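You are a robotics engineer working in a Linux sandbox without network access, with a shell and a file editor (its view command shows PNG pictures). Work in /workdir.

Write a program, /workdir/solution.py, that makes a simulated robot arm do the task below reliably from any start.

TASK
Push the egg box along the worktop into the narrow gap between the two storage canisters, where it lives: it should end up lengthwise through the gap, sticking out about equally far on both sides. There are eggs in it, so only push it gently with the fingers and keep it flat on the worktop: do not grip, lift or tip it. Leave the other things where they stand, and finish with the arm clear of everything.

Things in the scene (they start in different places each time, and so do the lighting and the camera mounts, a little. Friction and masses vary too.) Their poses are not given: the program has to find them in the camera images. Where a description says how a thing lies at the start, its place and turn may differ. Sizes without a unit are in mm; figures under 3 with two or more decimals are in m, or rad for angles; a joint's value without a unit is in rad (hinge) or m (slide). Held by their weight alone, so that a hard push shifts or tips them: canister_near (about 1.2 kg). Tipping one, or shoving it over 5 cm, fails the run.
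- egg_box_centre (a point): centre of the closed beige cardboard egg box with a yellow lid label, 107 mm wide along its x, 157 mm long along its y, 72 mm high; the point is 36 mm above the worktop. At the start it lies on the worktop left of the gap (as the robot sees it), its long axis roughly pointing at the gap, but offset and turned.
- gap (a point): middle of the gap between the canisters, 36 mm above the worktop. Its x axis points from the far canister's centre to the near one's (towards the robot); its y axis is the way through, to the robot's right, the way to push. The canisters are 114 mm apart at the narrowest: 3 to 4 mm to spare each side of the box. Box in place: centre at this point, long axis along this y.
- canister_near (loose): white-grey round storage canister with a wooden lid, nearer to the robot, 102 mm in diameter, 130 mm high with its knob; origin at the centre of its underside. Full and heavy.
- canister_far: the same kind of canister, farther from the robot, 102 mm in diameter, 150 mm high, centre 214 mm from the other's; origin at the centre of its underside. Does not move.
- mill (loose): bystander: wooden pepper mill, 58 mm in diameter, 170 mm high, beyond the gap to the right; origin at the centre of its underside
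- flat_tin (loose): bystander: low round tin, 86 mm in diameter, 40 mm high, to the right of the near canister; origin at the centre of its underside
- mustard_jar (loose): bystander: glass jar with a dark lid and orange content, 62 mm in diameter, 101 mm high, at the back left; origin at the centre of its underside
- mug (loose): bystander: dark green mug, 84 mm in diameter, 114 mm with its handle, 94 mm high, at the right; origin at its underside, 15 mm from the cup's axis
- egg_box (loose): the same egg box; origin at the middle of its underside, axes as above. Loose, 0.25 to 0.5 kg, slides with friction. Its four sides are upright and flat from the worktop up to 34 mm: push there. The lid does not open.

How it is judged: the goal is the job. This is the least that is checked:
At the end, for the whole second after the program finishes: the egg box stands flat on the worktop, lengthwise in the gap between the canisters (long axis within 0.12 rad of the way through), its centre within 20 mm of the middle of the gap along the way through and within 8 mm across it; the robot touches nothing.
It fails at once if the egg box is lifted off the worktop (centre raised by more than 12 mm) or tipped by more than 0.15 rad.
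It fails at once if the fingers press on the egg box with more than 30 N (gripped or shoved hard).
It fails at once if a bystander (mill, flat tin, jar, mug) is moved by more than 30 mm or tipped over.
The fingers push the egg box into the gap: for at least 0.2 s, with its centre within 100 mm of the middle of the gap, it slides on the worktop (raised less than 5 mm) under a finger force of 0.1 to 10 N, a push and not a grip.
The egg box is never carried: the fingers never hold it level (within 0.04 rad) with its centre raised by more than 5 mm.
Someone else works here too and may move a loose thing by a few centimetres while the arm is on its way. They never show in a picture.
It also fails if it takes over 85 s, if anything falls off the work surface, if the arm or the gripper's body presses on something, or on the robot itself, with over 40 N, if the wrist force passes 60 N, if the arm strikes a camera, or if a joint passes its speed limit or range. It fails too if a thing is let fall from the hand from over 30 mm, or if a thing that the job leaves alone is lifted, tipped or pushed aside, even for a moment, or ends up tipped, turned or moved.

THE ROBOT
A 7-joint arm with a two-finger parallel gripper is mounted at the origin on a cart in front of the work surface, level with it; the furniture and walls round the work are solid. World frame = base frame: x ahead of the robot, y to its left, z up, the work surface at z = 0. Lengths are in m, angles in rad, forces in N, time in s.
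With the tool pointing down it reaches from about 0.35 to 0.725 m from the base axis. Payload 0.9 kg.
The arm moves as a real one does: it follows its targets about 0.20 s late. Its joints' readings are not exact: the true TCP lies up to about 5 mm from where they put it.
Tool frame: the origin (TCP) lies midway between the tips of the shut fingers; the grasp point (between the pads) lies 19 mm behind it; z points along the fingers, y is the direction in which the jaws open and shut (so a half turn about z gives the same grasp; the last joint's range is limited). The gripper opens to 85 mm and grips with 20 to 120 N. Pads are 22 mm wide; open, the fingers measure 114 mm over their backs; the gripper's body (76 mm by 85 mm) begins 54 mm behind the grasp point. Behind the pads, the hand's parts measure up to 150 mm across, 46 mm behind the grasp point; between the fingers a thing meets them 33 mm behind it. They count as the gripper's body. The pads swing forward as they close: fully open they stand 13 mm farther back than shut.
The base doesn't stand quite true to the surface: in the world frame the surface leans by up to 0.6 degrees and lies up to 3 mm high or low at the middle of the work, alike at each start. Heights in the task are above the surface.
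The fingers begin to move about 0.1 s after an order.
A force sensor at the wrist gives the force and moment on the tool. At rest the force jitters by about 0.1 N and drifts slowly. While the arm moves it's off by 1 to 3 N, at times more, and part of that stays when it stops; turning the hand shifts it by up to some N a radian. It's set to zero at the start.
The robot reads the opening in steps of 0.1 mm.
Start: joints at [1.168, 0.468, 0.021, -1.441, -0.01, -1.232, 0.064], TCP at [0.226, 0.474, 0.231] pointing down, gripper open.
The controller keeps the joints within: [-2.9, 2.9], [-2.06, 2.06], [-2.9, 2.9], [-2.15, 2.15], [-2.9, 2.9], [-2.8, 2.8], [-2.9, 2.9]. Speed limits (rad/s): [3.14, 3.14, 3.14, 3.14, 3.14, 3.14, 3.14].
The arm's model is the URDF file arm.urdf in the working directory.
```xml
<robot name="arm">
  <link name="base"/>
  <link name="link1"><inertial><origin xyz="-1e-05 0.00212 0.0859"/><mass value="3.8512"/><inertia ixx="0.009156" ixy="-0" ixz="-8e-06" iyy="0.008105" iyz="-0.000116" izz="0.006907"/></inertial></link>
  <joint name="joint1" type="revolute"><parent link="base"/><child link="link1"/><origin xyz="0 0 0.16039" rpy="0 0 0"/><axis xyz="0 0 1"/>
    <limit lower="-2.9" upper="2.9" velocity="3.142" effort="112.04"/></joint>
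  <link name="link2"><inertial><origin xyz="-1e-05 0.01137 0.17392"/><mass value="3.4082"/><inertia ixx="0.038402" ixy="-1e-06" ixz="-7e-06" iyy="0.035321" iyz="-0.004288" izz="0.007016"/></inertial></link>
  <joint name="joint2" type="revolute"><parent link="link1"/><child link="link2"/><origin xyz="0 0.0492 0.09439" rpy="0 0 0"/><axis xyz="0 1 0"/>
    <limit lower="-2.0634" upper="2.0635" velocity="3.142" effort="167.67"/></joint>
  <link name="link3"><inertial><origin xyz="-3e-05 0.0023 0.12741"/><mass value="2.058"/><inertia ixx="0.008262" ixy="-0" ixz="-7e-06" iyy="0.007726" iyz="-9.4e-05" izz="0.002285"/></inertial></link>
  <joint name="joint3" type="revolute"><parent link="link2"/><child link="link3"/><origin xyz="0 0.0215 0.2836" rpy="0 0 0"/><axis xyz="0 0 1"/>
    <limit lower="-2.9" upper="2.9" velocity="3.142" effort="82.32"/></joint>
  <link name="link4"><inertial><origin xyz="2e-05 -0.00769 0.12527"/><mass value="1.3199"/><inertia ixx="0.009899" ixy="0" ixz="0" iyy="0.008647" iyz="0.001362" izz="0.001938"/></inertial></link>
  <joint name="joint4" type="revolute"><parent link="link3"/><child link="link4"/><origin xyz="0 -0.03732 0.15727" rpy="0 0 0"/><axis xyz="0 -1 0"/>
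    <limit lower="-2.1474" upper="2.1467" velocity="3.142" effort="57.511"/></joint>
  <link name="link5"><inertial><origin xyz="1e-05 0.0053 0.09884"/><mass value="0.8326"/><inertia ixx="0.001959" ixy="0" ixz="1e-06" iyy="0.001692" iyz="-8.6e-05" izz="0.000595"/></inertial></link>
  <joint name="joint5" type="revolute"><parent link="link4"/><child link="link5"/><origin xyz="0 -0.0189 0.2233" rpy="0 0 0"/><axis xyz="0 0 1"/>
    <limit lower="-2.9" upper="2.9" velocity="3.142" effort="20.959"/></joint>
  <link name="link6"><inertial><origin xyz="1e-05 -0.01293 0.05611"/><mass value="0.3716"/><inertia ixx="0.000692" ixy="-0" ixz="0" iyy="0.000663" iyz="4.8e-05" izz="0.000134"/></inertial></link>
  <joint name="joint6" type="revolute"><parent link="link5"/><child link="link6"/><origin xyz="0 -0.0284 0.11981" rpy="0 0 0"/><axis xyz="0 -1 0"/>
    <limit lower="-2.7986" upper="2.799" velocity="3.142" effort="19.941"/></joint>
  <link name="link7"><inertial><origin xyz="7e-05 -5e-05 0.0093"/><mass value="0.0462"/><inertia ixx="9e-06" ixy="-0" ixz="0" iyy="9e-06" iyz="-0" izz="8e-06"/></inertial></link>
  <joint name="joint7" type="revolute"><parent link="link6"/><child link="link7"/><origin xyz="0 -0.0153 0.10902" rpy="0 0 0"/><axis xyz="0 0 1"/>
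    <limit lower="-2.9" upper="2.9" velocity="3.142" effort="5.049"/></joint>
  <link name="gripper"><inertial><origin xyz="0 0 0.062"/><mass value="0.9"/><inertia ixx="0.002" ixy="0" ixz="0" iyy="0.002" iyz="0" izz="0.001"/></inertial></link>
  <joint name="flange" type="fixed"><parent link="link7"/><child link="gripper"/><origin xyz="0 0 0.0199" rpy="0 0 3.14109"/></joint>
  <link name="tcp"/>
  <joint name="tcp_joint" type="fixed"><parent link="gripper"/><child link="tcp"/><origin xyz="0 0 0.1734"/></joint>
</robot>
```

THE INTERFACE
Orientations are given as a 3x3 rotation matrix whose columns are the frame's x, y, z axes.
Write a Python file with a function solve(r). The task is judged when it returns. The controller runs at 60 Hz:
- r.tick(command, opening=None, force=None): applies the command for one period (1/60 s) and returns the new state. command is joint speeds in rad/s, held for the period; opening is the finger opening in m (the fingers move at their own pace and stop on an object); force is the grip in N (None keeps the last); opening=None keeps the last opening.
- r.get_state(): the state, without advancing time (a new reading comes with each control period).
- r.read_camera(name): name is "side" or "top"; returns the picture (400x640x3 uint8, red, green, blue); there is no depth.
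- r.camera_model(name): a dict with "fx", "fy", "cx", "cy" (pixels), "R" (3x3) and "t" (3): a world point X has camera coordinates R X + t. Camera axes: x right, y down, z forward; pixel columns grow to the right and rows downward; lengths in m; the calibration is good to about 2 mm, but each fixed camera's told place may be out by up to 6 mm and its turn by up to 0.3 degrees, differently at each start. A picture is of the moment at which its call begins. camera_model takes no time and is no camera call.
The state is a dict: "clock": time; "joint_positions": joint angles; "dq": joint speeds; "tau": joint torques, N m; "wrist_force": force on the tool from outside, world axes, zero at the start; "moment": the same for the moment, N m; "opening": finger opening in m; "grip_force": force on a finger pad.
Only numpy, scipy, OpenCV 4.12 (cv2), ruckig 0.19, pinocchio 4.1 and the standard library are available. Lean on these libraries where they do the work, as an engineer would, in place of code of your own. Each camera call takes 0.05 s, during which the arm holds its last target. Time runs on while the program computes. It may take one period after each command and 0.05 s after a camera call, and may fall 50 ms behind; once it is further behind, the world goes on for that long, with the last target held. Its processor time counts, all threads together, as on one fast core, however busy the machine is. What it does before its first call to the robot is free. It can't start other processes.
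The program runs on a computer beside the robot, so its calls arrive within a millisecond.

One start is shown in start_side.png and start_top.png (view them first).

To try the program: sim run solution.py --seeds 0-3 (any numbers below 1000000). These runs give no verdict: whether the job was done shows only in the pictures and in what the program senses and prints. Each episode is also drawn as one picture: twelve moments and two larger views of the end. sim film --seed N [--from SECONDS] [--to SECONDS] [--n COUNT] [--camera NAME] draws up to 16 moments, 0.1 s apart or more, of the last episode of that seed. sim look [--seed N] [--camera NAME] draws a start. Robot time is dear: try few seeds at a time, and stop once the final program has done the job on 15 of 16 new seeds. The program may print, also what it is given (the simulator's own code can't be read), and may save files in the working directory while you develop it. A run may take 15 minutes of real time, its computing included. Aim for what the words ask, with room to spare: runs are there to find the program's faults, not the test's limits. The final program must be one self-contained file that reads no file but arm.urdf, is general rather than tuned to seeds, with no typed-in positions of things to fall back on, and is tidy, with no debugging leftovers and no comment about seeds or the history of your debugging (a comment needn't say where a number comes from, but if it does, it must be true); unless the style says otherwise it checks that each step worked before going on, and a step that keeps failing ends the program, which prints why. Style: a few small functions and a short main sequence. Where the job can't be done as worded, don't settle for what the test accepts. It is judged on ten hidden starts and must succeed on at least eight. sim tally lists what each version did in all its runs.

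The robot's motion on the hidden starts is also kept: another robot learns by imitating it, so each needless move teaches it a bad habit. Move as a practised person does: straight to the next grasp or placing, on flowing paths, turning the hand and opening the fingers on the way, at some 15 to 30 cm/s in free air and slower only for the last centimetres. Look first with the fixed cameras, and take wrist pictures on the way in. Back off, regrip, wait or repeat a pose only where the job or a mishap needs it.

View /workdir/start_side.png

View /workdir/start_top.png

```bash
cd /workdir; ls -la; sim --help; cat arm.urdf | head -5; nproc; python -V
```

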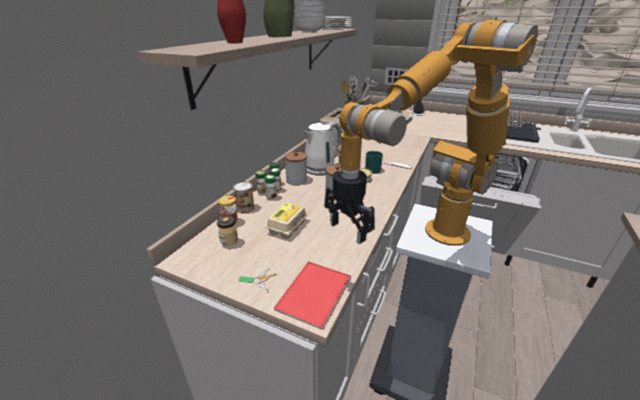

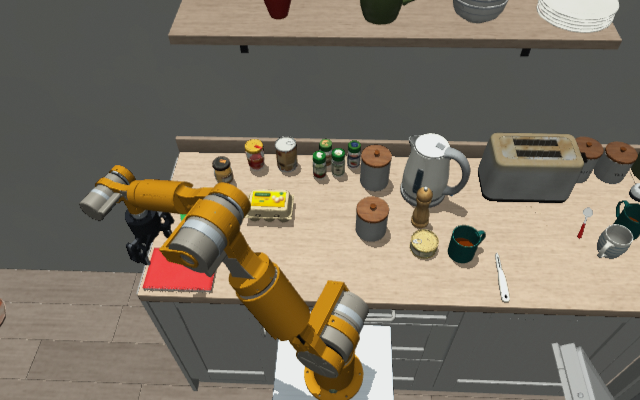

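```text
total 740
drwxr-xr-x  3 agent agent   4096 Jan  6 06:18 .
drwxr-xr-x 23 root  root    4096 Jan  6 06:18 ..
-rw-r--r--  1 agent agent   3454 Jan  1  1970 arm.urdf
drwxr-xr-x  2 agent agent   4096 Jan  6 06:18 pics
-rw-r--r--  1 agent agent 419006 Jan  1  1970 start_side.png
-rw-r--r--  1 agent agent 315924 Jan  1  1970 start_top.png
usage: sim [-h] {run,look,film,tally} ...

positional arguments:
  {run,look,film,tally}

options:
  -h, --help            show this help message and exit
<robot name="arm">
  <link name="base"/>
  <link name="link1"><inertial><origin xyz="-1e-05 0.00212 0.0859"/><mass value="3.8512"/><inertia ixx="0.009156" ixy="-0" ixz="-8e-06" iyy="0.008105" iyz="-0.000116" izz="0.006907"/></inertial></link>
  <joint name="joint1" type="revolute"><parent link="base"/><child link="link1"/><origin xyz="0 0 0.16039" rpy="0 0 0"/><axis xyz="0 0 1"/>
    <limit lower="-2.9" upper="2.9" velocity="3.142" effort="112.04"/></joint>
4
Python 3.13.15
```

```bash
cd /workdir; sim run --help; sim look --help; sim film --help; ls pics
cat > grab.py <<'E'
import numpy as np, pickle, os, time
def solve(r):
    d={}
    for n in ("top","side"):
        d[n]=[r.read_camera(n) for _ in range(3)]
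        d[n+"_m"]=r.camera_model(n)
    d["s"]=r.get_state()
    print(d["top_m"],d["side_m"],d["s"])
    os.makedirs("data",exist_ok=True)
    k=len(os.listdir("data"))
    pickle.dump(d,open(f"data/g{time.time_ns()}.pkl","wb"))
E
sim run grab.py --seeds 0-1; ls data pics
```

```text
usage: sim run [-h] [--seeds SEEDS] [--film] program

positional arguments:
  program

options:
  -h, --help     show this help message and exit
  --seeds SEEDS
  --film
usage: sim look [-h] [--seed SEED] [--camera CAMERA]

options:
  -h, --help       show this help message and exit
  --seed SEED
  --camera CAMERA
usage: sim film [-h] [--seed SEED] [--from START] [--to STOP] [--n N]
                [--camera CAMERA]

options:
  -h, --help       show this help message and exit
  --seed SEED
  --from START
  --to STOP
  --n N
  --camera CAMERA
seed 0: ran (1.6 s)
  peaks (forces smoothed over 0.04 s; joint_speed as a share of its limit): {'wrist_N': 0.01, 'joint_speed': 0.0}
  printed:
    {'fx': 521.4705864289303, 'fy': 521.4705864289303, 'cx': 318.373194008209, 'cy': 204.76565163520536, 'R': array([[ 0.06930699, -0.99758691, -0.00411064],
           [-0.789789  , -0.05235205, -0.61114041],
           [ 0.60945047,  0.04560284, -0.79151153]]), 't': array([0.03717988, 0.45393491, 1.40008715])} {'fx': 325.12249782761637, 'fy': 325.12249782761637, 'cx': 315.67395750205463, 'cy': 201.53084367293903, 'R': array([[-0.89363073, -0.44844791, -0.017849  ],
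           [-0.20770953,  0.44850676, -0.86930917],
           [ 0.39784528, -0.77313399, -0.49394632]]), 't': array([0.4770637 , 0.12764796, 1.19288616])} {'clock': 0.3, 'joint_positions': array([ 1.16837129,  0.4690629 ,  0.02054646, -1.442092  , -0.00966136,
           -1.23197638,  0.06440009]), 'dq': array([ 0.00278353,  0.00099684, -0.00177872, -0.00357193, -0.0011467 ,
            0.0004866 , -0.00052941]), 'tau': array([  0.08077744, -21.55533124,  -0.97865787,   8.22720401,
            -0.49103483,  -0.0303798 ,   0.02743938]), 'wrist_force': array([-0.09889437,  0.02800179, -0.09509198]), 'moment': array([-0.00642056,  0.00887937, -0.00778134]), 'grip_force': 0.0, 'opening': 0.085386}
seed 1: ran (1.6 s)
  peaks (forces smoothed over 0.04 s; joint_speed as a share of its limit): {'wrist_N': 0.01, 'joint_speed': 0.0}
  printed:
    {'fx': 521.4705864289303, 'fy': 521.4705864289303, 'cx': 318.373194008209, 'cy': 204.76565163520536, 'R': array([[ 0.04317224, -0.99880674, -0.02283078],
           [-0.80151958, -0.02098476, -0.5976002 ],
           [ 0.59640801,  0.04409905, -0.80146912]]), 't': array([0.03938242, 0.42630291, 1.40433418])} {'fx': 325.12249782761637, 'fy': 325.12249782761637, 'cx': 315.67395750205463, 'cy': 201.53084367293903, 'R': array([[-0.90141327, -0.43281614, -0.01114891],
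           [-0.21263766,  0.46499138, -0.85939993],
           [ 0.37714631, -0.77230383, -0.51118241]]), 't': array([0.47344551, 0.12421944, 1.21274011])} {'clock': 0.3, 'joint_positions': array([ 1.16840334,  0.46903447,  0.0205552 , -1.44211318, -0.00969662,
           -1.23199171,  0.06438328]), 'dq': array([-1.87238390e-05, -8.17559665e-04, -3.96677295e-04,  1.47318700e-03,
           -1.85670542e-03,  1.97898349e-03,  1.40729179e-03]), 'tau': array([-5.11413750e-02, -2.16300344e+01, -9.96522568e-01,  8.02296110e+00,
           -4.71863656e-01, -9.32914287e-02, -6.79336700e-04]), 'wrist_force': array([-0.13810612, -0.12034344, -0.01976796]), 'moment': array([ 0.00829   , -0.00598405, -0.00868993]), 'grip_force': 0.0, 'opening': 0.085386}
2 run
data:
g1799216371394152337.pkl
g1799216371433863522.pkl

pics:
```

```bash
cd /workdir; sim run grab.py --seeds 2-11 | grep seed; ls data pics; cat > v.py <<'E'
import pickle,glob,cv2,numpy as np
fs=sorted(glob.glob('data/g*.pkl'))
T=[];S=[]
for f in fs:
    d=pickle.load(open(f,'rb'))
    T.append(cv2.resize(d['top'][0][120:290,190:500,::-1],None,fx=2,fy=2,interpolation=cv2.INTER_CUBIC))
    S.append(cv2.resize(d['side'][0][120:270,200:400,::-1],None,fx=2.5,fy=2.5,interpolation=cv2.INTER_CUBIC))
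    print([np.std(d[c][0].astype(float)-d[c][1])/1.414 for c in('top','side')], -d['top_m']['R'].T@d['top_m']['t'], -d['side_m']['R'].T@d['side_m']['t'])
cv2.imwrite('t.png',np.vstack([np.hstack(T[i:i+3]) for i in range(0,12,3)]))
cv2.imwrite('s.png',np.vstack([np.hstack(S[i:i+4]) for i in range(0,12,4)]))
d=pickle.load(open(fs[0],'rb'))
cv2.imwrite('z.png',np.vstack([cv2.resize(d['top'][0][135:255,220:420,::-1],None,fx=7,fy=7,interpolation=cv2.INTER_NEAREST),cv2.resize(d['side'][0][140:250,210:410,::-1],None,fx=7,fy=7,interpolation=cv2.INTER_NEAREST)]))
E
python v.py
```

View /workdir/t.png

View /workdir/s.png

View /workdir/z.png

```text
seed 2: ran (1.6 s)
seed 3: ran (1.6 s)
seed 4: ran (1.6 s)
seed 5: ran (1.6 s)
seed 6: ran (1.6 s)
seed 7: ran (1.6 s)
seed 8: ran (1.6 s)
seed 9: ran (1.6 s)
seed 10: ran (1.6 s)
seed 11: ran (1.6 s)
data:
g1799216371394152337.pkl
g1799216371433863522.pkl
g1799216397393676725.pkl
g1799216397457766065.pkl
g1799216400095047192.pkl
g1799216400109453934.pkl
g1799216412433452748.pkl
g1799216416081783574.pkl
g1799216420666797224.pkl
g1799216421486701789.pkl
g1799216424285741144.pkl
g1799216430502704334.pkl

pics:
[np.float64(0.6284623114280293), np.float64(1.9936946112933727)] [-0.4973478  -0.00299337  1.38575593] [-0.02175165  1.07894808  0.70870239]
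[np.float64(0.6453551776257659), np.float64(1.959621583746683)] [-0.49756625 -0.01364851  1.38118832] [-0.00419666  1.08375772  0.73196399]
[np.float64(0.6164576782382298), np.float64(2.0611131795850484)] [-0.49607195 -0.02178526  1.40491297] [-0.02215527  1.07631301  0.72366789]
[np.float64(0.6113734484306174), np.float64(1.9292024453871766)] [-0.51132823 -0.0213989   1.40998131] [8.88209087e-04 1.07874368e+00 7.27017618e-01]
[np.float64(0.632564914843622), np.float64(2.0384681639363307)] [-0.52098831 -0.01546549  1.40775332] [0.00677581 1.07367458 0.7177777 ]
[np.float64(0.6091662897207548), np.float64(2.042429717736145)] [-0.49537217 -0.0154151   1.3777747 ] [-0.01518019  1.08502373  0.7325231 ]
[np.float64(0.6357406960649148), np.float64(2.0344457311050035)] [-0.51320923 -0.03419564  1.40851393] [-0.01893224  1.07369801  0.73288488]
[np.float64(0.6586435644948052), np.float64(1.912510502126884)] [-0.49624247 -0.0046975   1.37798106] [-0.01994511  1.05997785  0.70281308]
[np.float64(0.6141218966214576), np.float64(1.9080976639321303)] [-0.52338368 -0.02023372  1.40495919] [-0.00298452  1.05915945  0.71549101]
[np.float64(0.618124710511069), np.float64(1.9300037283410025)] [-0.52210711 -0.00894859  1.39965894] [0.00672718 1.08691536 0.72579603]
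[np.float64(0.6131355646740907), np.float64(1.9345397067359626)] [-0.50838093 -0.01921805  1.41149822] [-0.00714271  1.09919949  0.70872655]
[np.float64(0.622871877294764), np.float64(1.9328197899397355)] [-0.5200366  -0.01671871  1.37906868] [-0.01649307  1.0762182   0.71373353]
```

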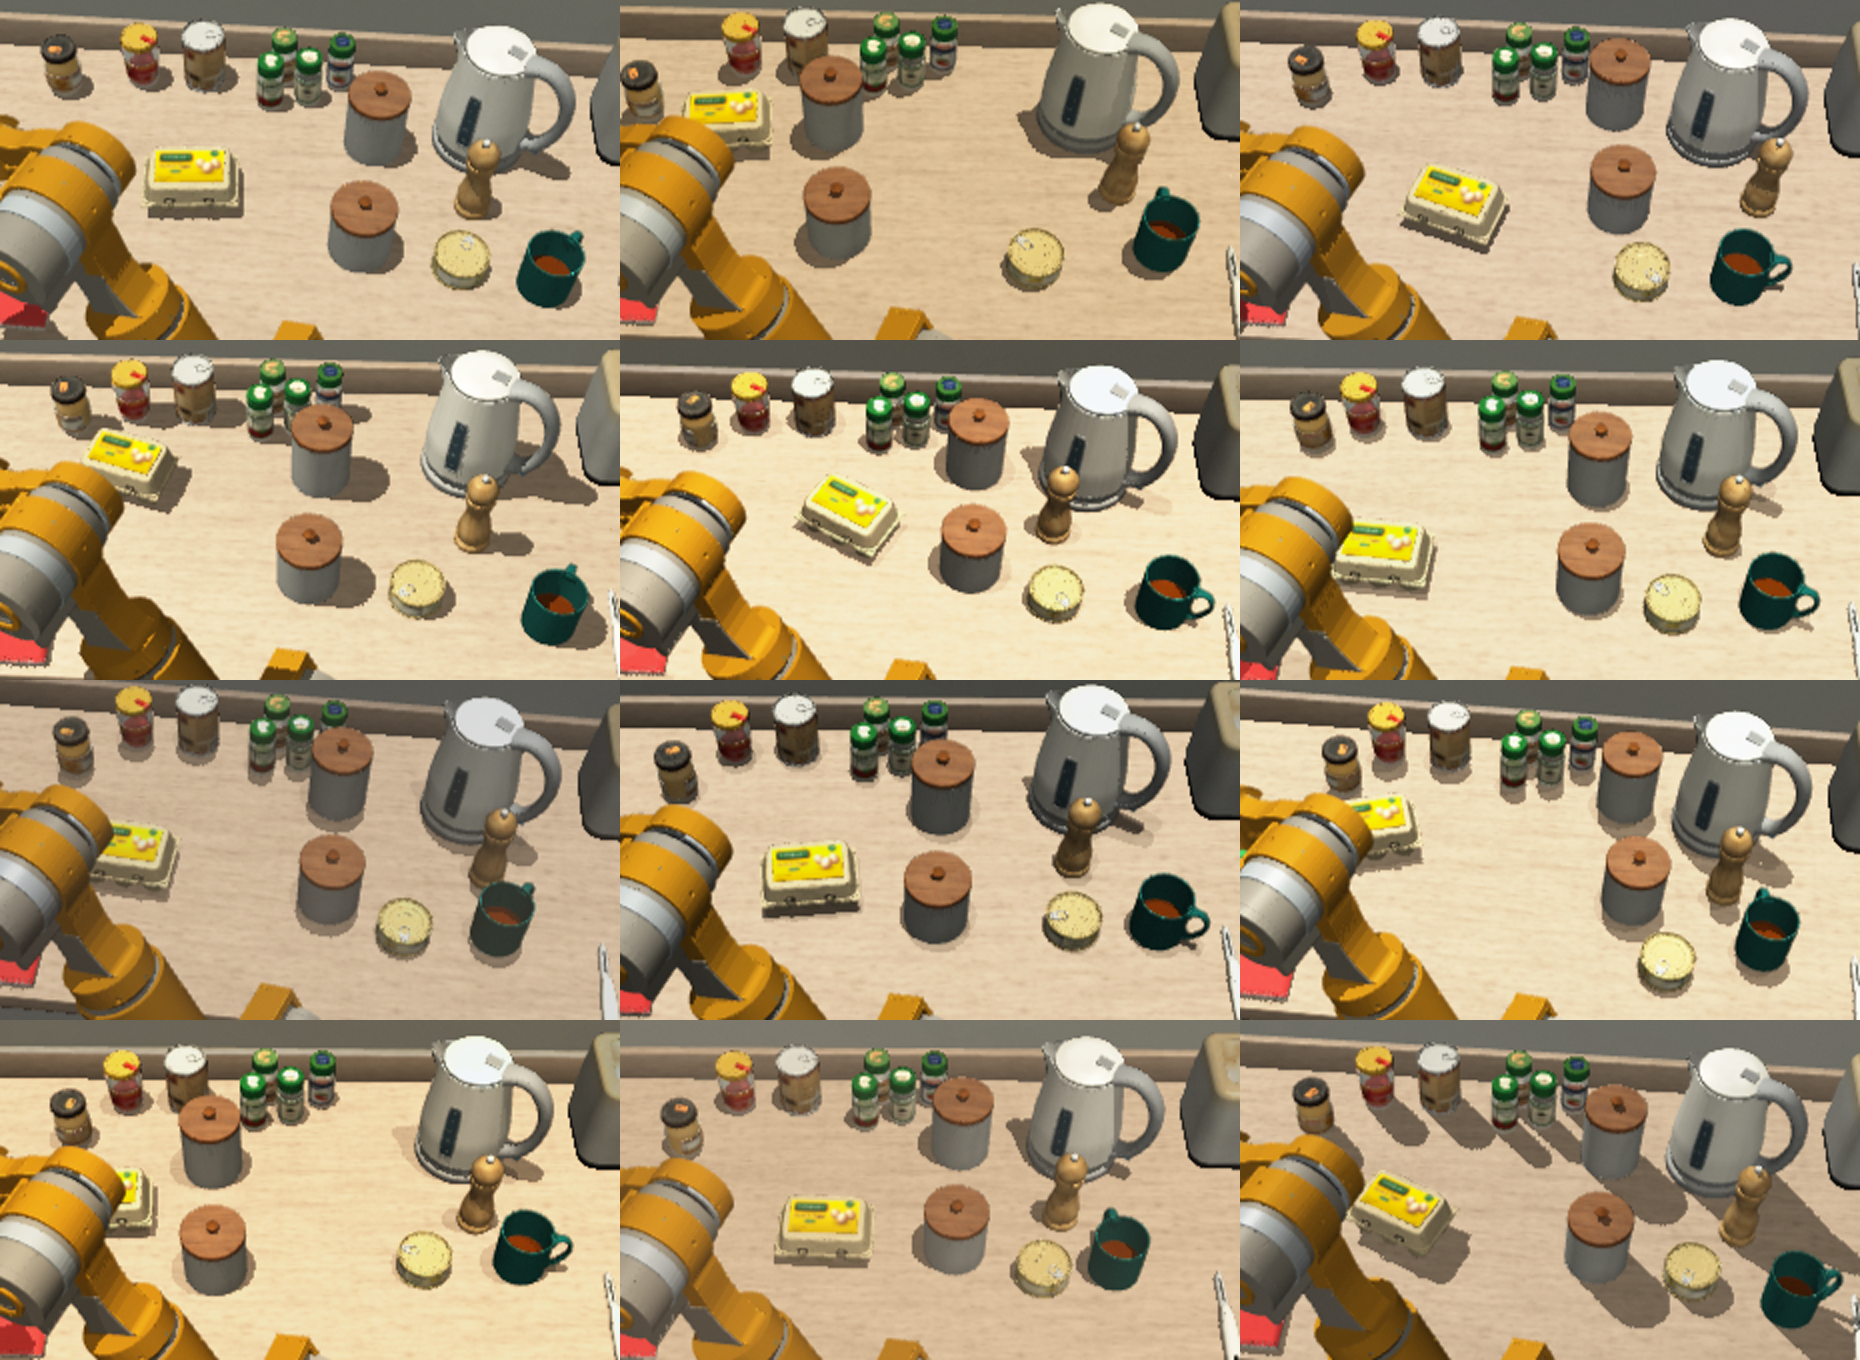

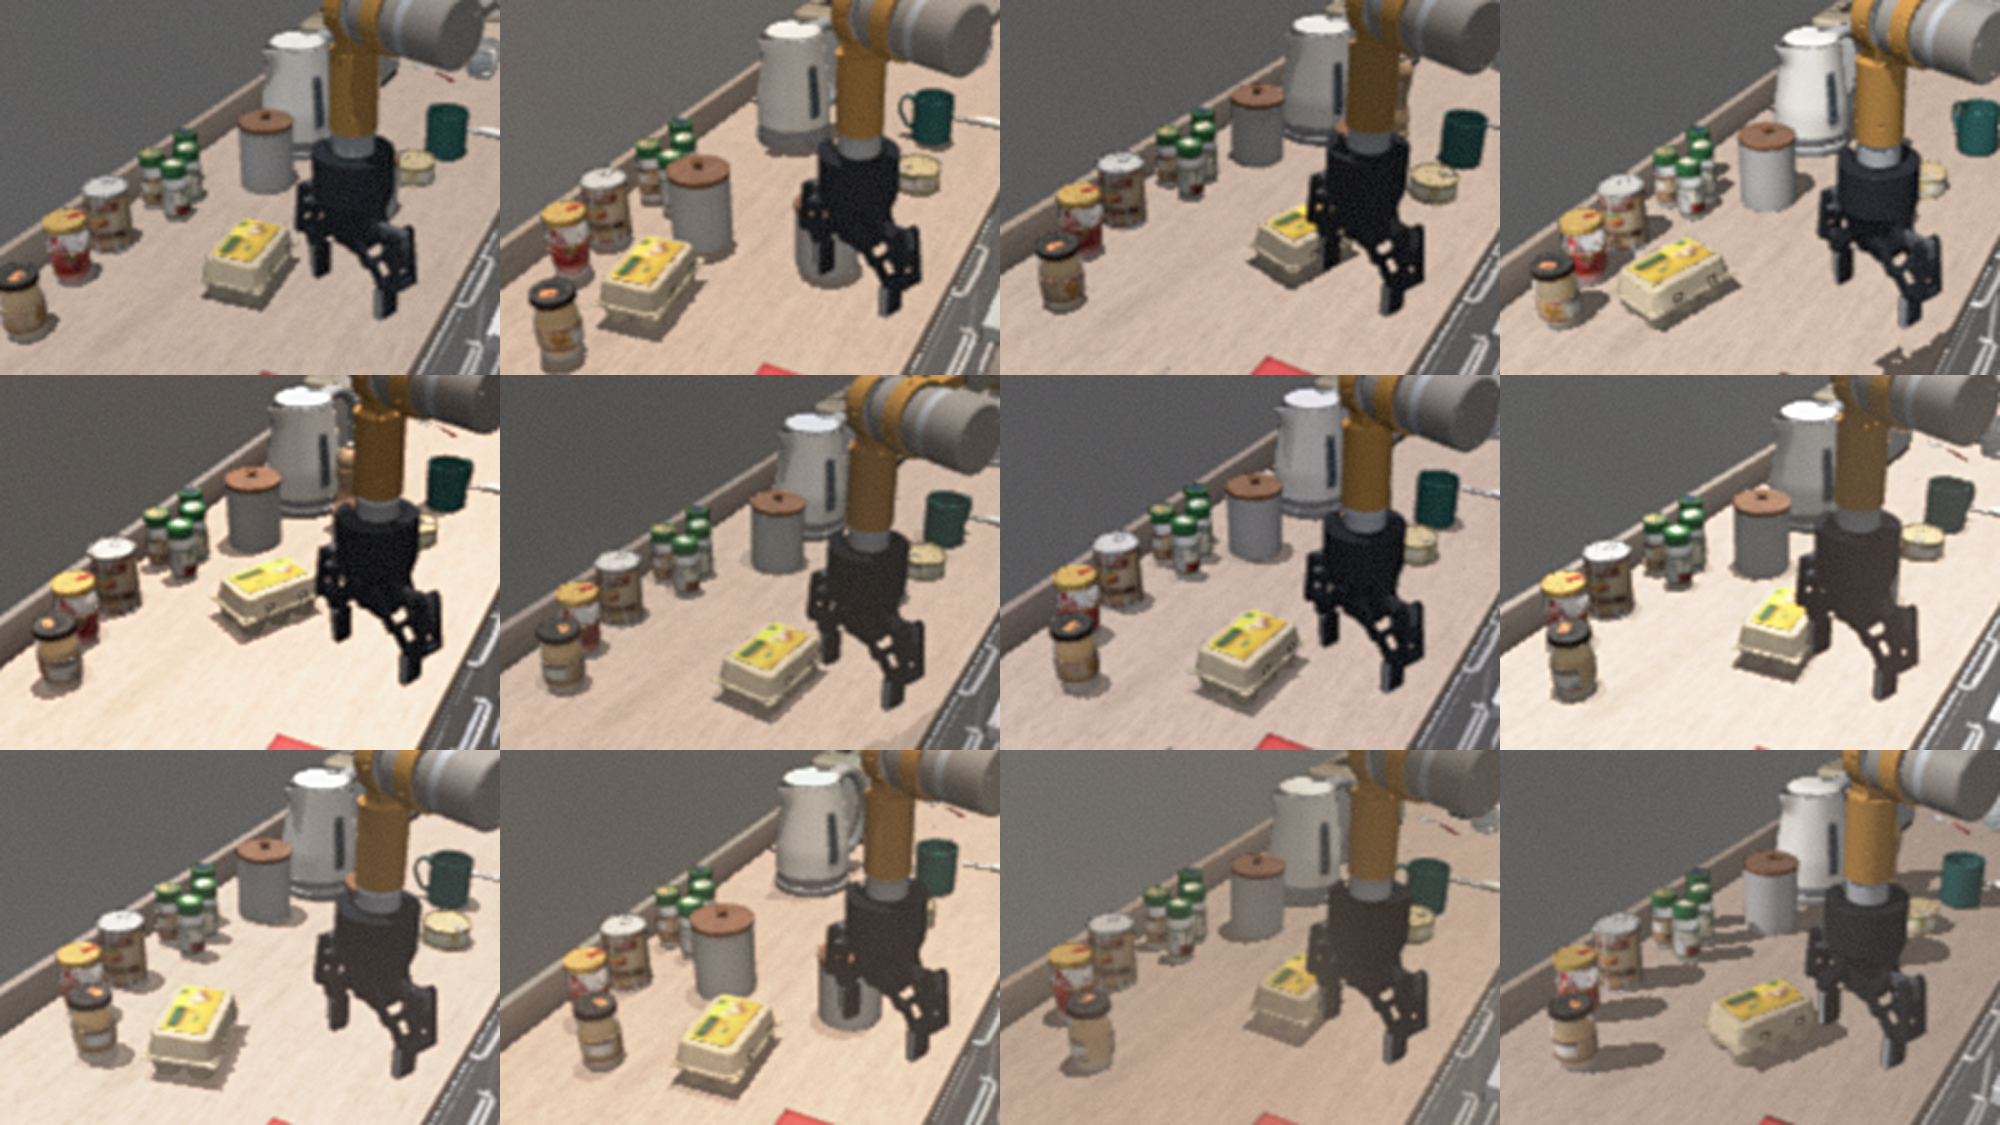

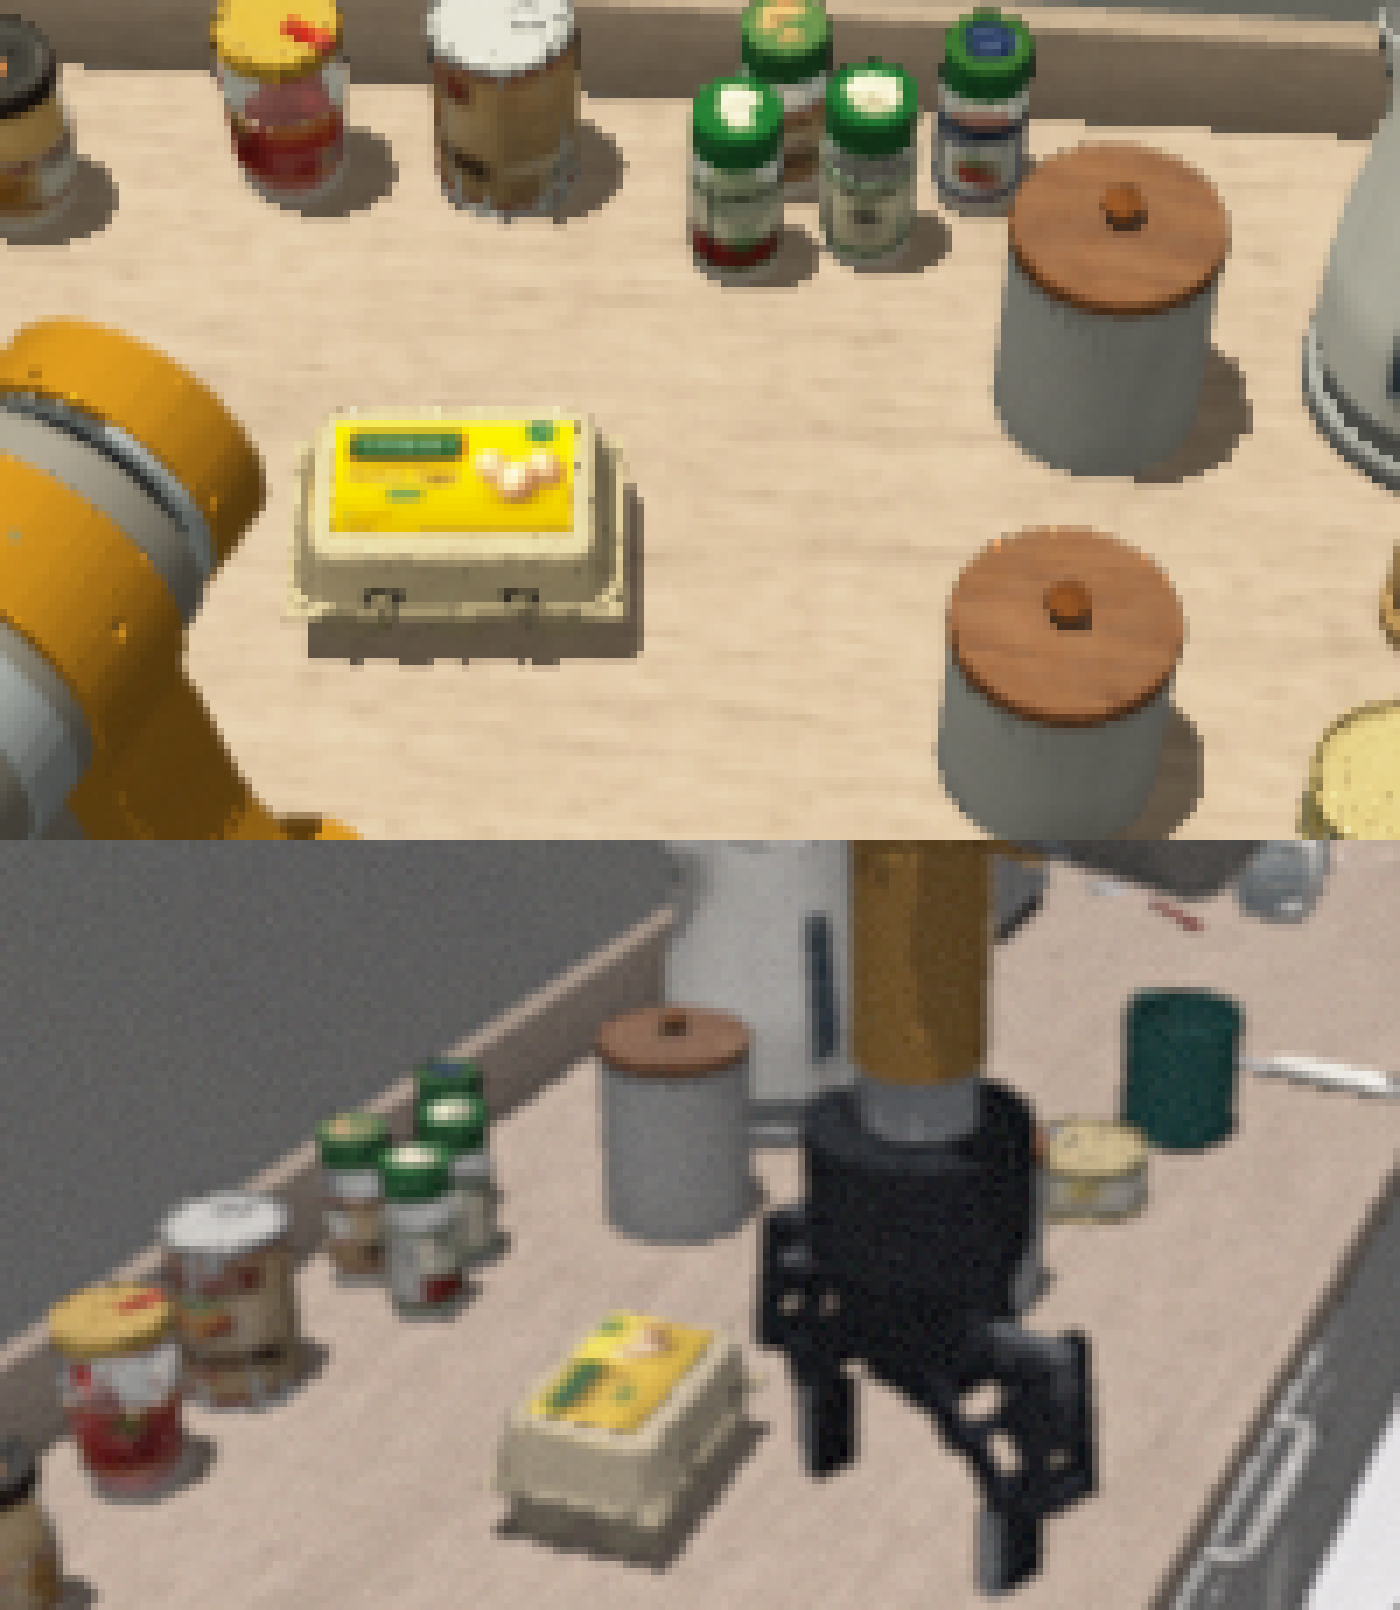

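```bash
cd /workdir; cat > util.py <<'E'
import pickle,glob,cv2,numpy as np
D=[pickle.load(open(f,'rb')) for f in sorted(glob.glob('data/g*.pkl'))]
def proj(m,X):
    c=X@m['R'].T+m['t']; return np.stack([m['fx']*c[...,0]/c[...,2]+m['cx'],m['fy']*c[...,1]/c[...,2]+m['cy']],-1)
def rect(img,m,z,x0,x1,y0,y1,res,interp=cv2.INTER_LINEAR):
    xs=np.arange(x1,x0,-res);ys=np.arange(y1,y0,-res)
    X,Y=np.meshgrid(xs,ys,indexing='ij');uv=proj(m,np.stack([X,Y,X*0+z],-1)).astype(np.float32)
    return cv2.remap(img,uv[...,0],uv[...,1],interp)
E
cat > v.py <<'E'
from util import *
T=[]
for d in D:
    a=rect(d['top'][0],d['top_m'],.072,.35,.9,-.2,.6,.00135)
    for k in range(4,9): cv2.line(a,(0,int((.9-k/10)/.00135)),(12,int((.9-k/10)/.00135)),(255,0,0),2)
    for k in range(-1,6): cv2.line(a,(int((.6-k/10)/.00135),0),(int((.6-k/10)/.00135),12),(255,0,0),2)
    T.append(a[...,::-1])
cv2.imwrite('t.png',np.vstack([np.hstack(T[i:i+3]) for i in range(0,12,3)]))
Z=[]
for i,(u,v) in {2:(297,222),4:(305,208),7:(285,218),9:(291,226),10:(292,224),11:(270,215)}.items():
    Z.append(cv2.resize(D[i]['top'][0][v-25:v+25,u-32:u+32,::-1],None,fx=10,fy=10,interpolation=cv2.INTER_NEAREST))
cv2.imwrite('z.png',np.vstack([np.hstack(Z[:3]),np.hstack(Z[3:])]))
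E
python v.py
```

View /workdir/t.png

View /workdir/z.png

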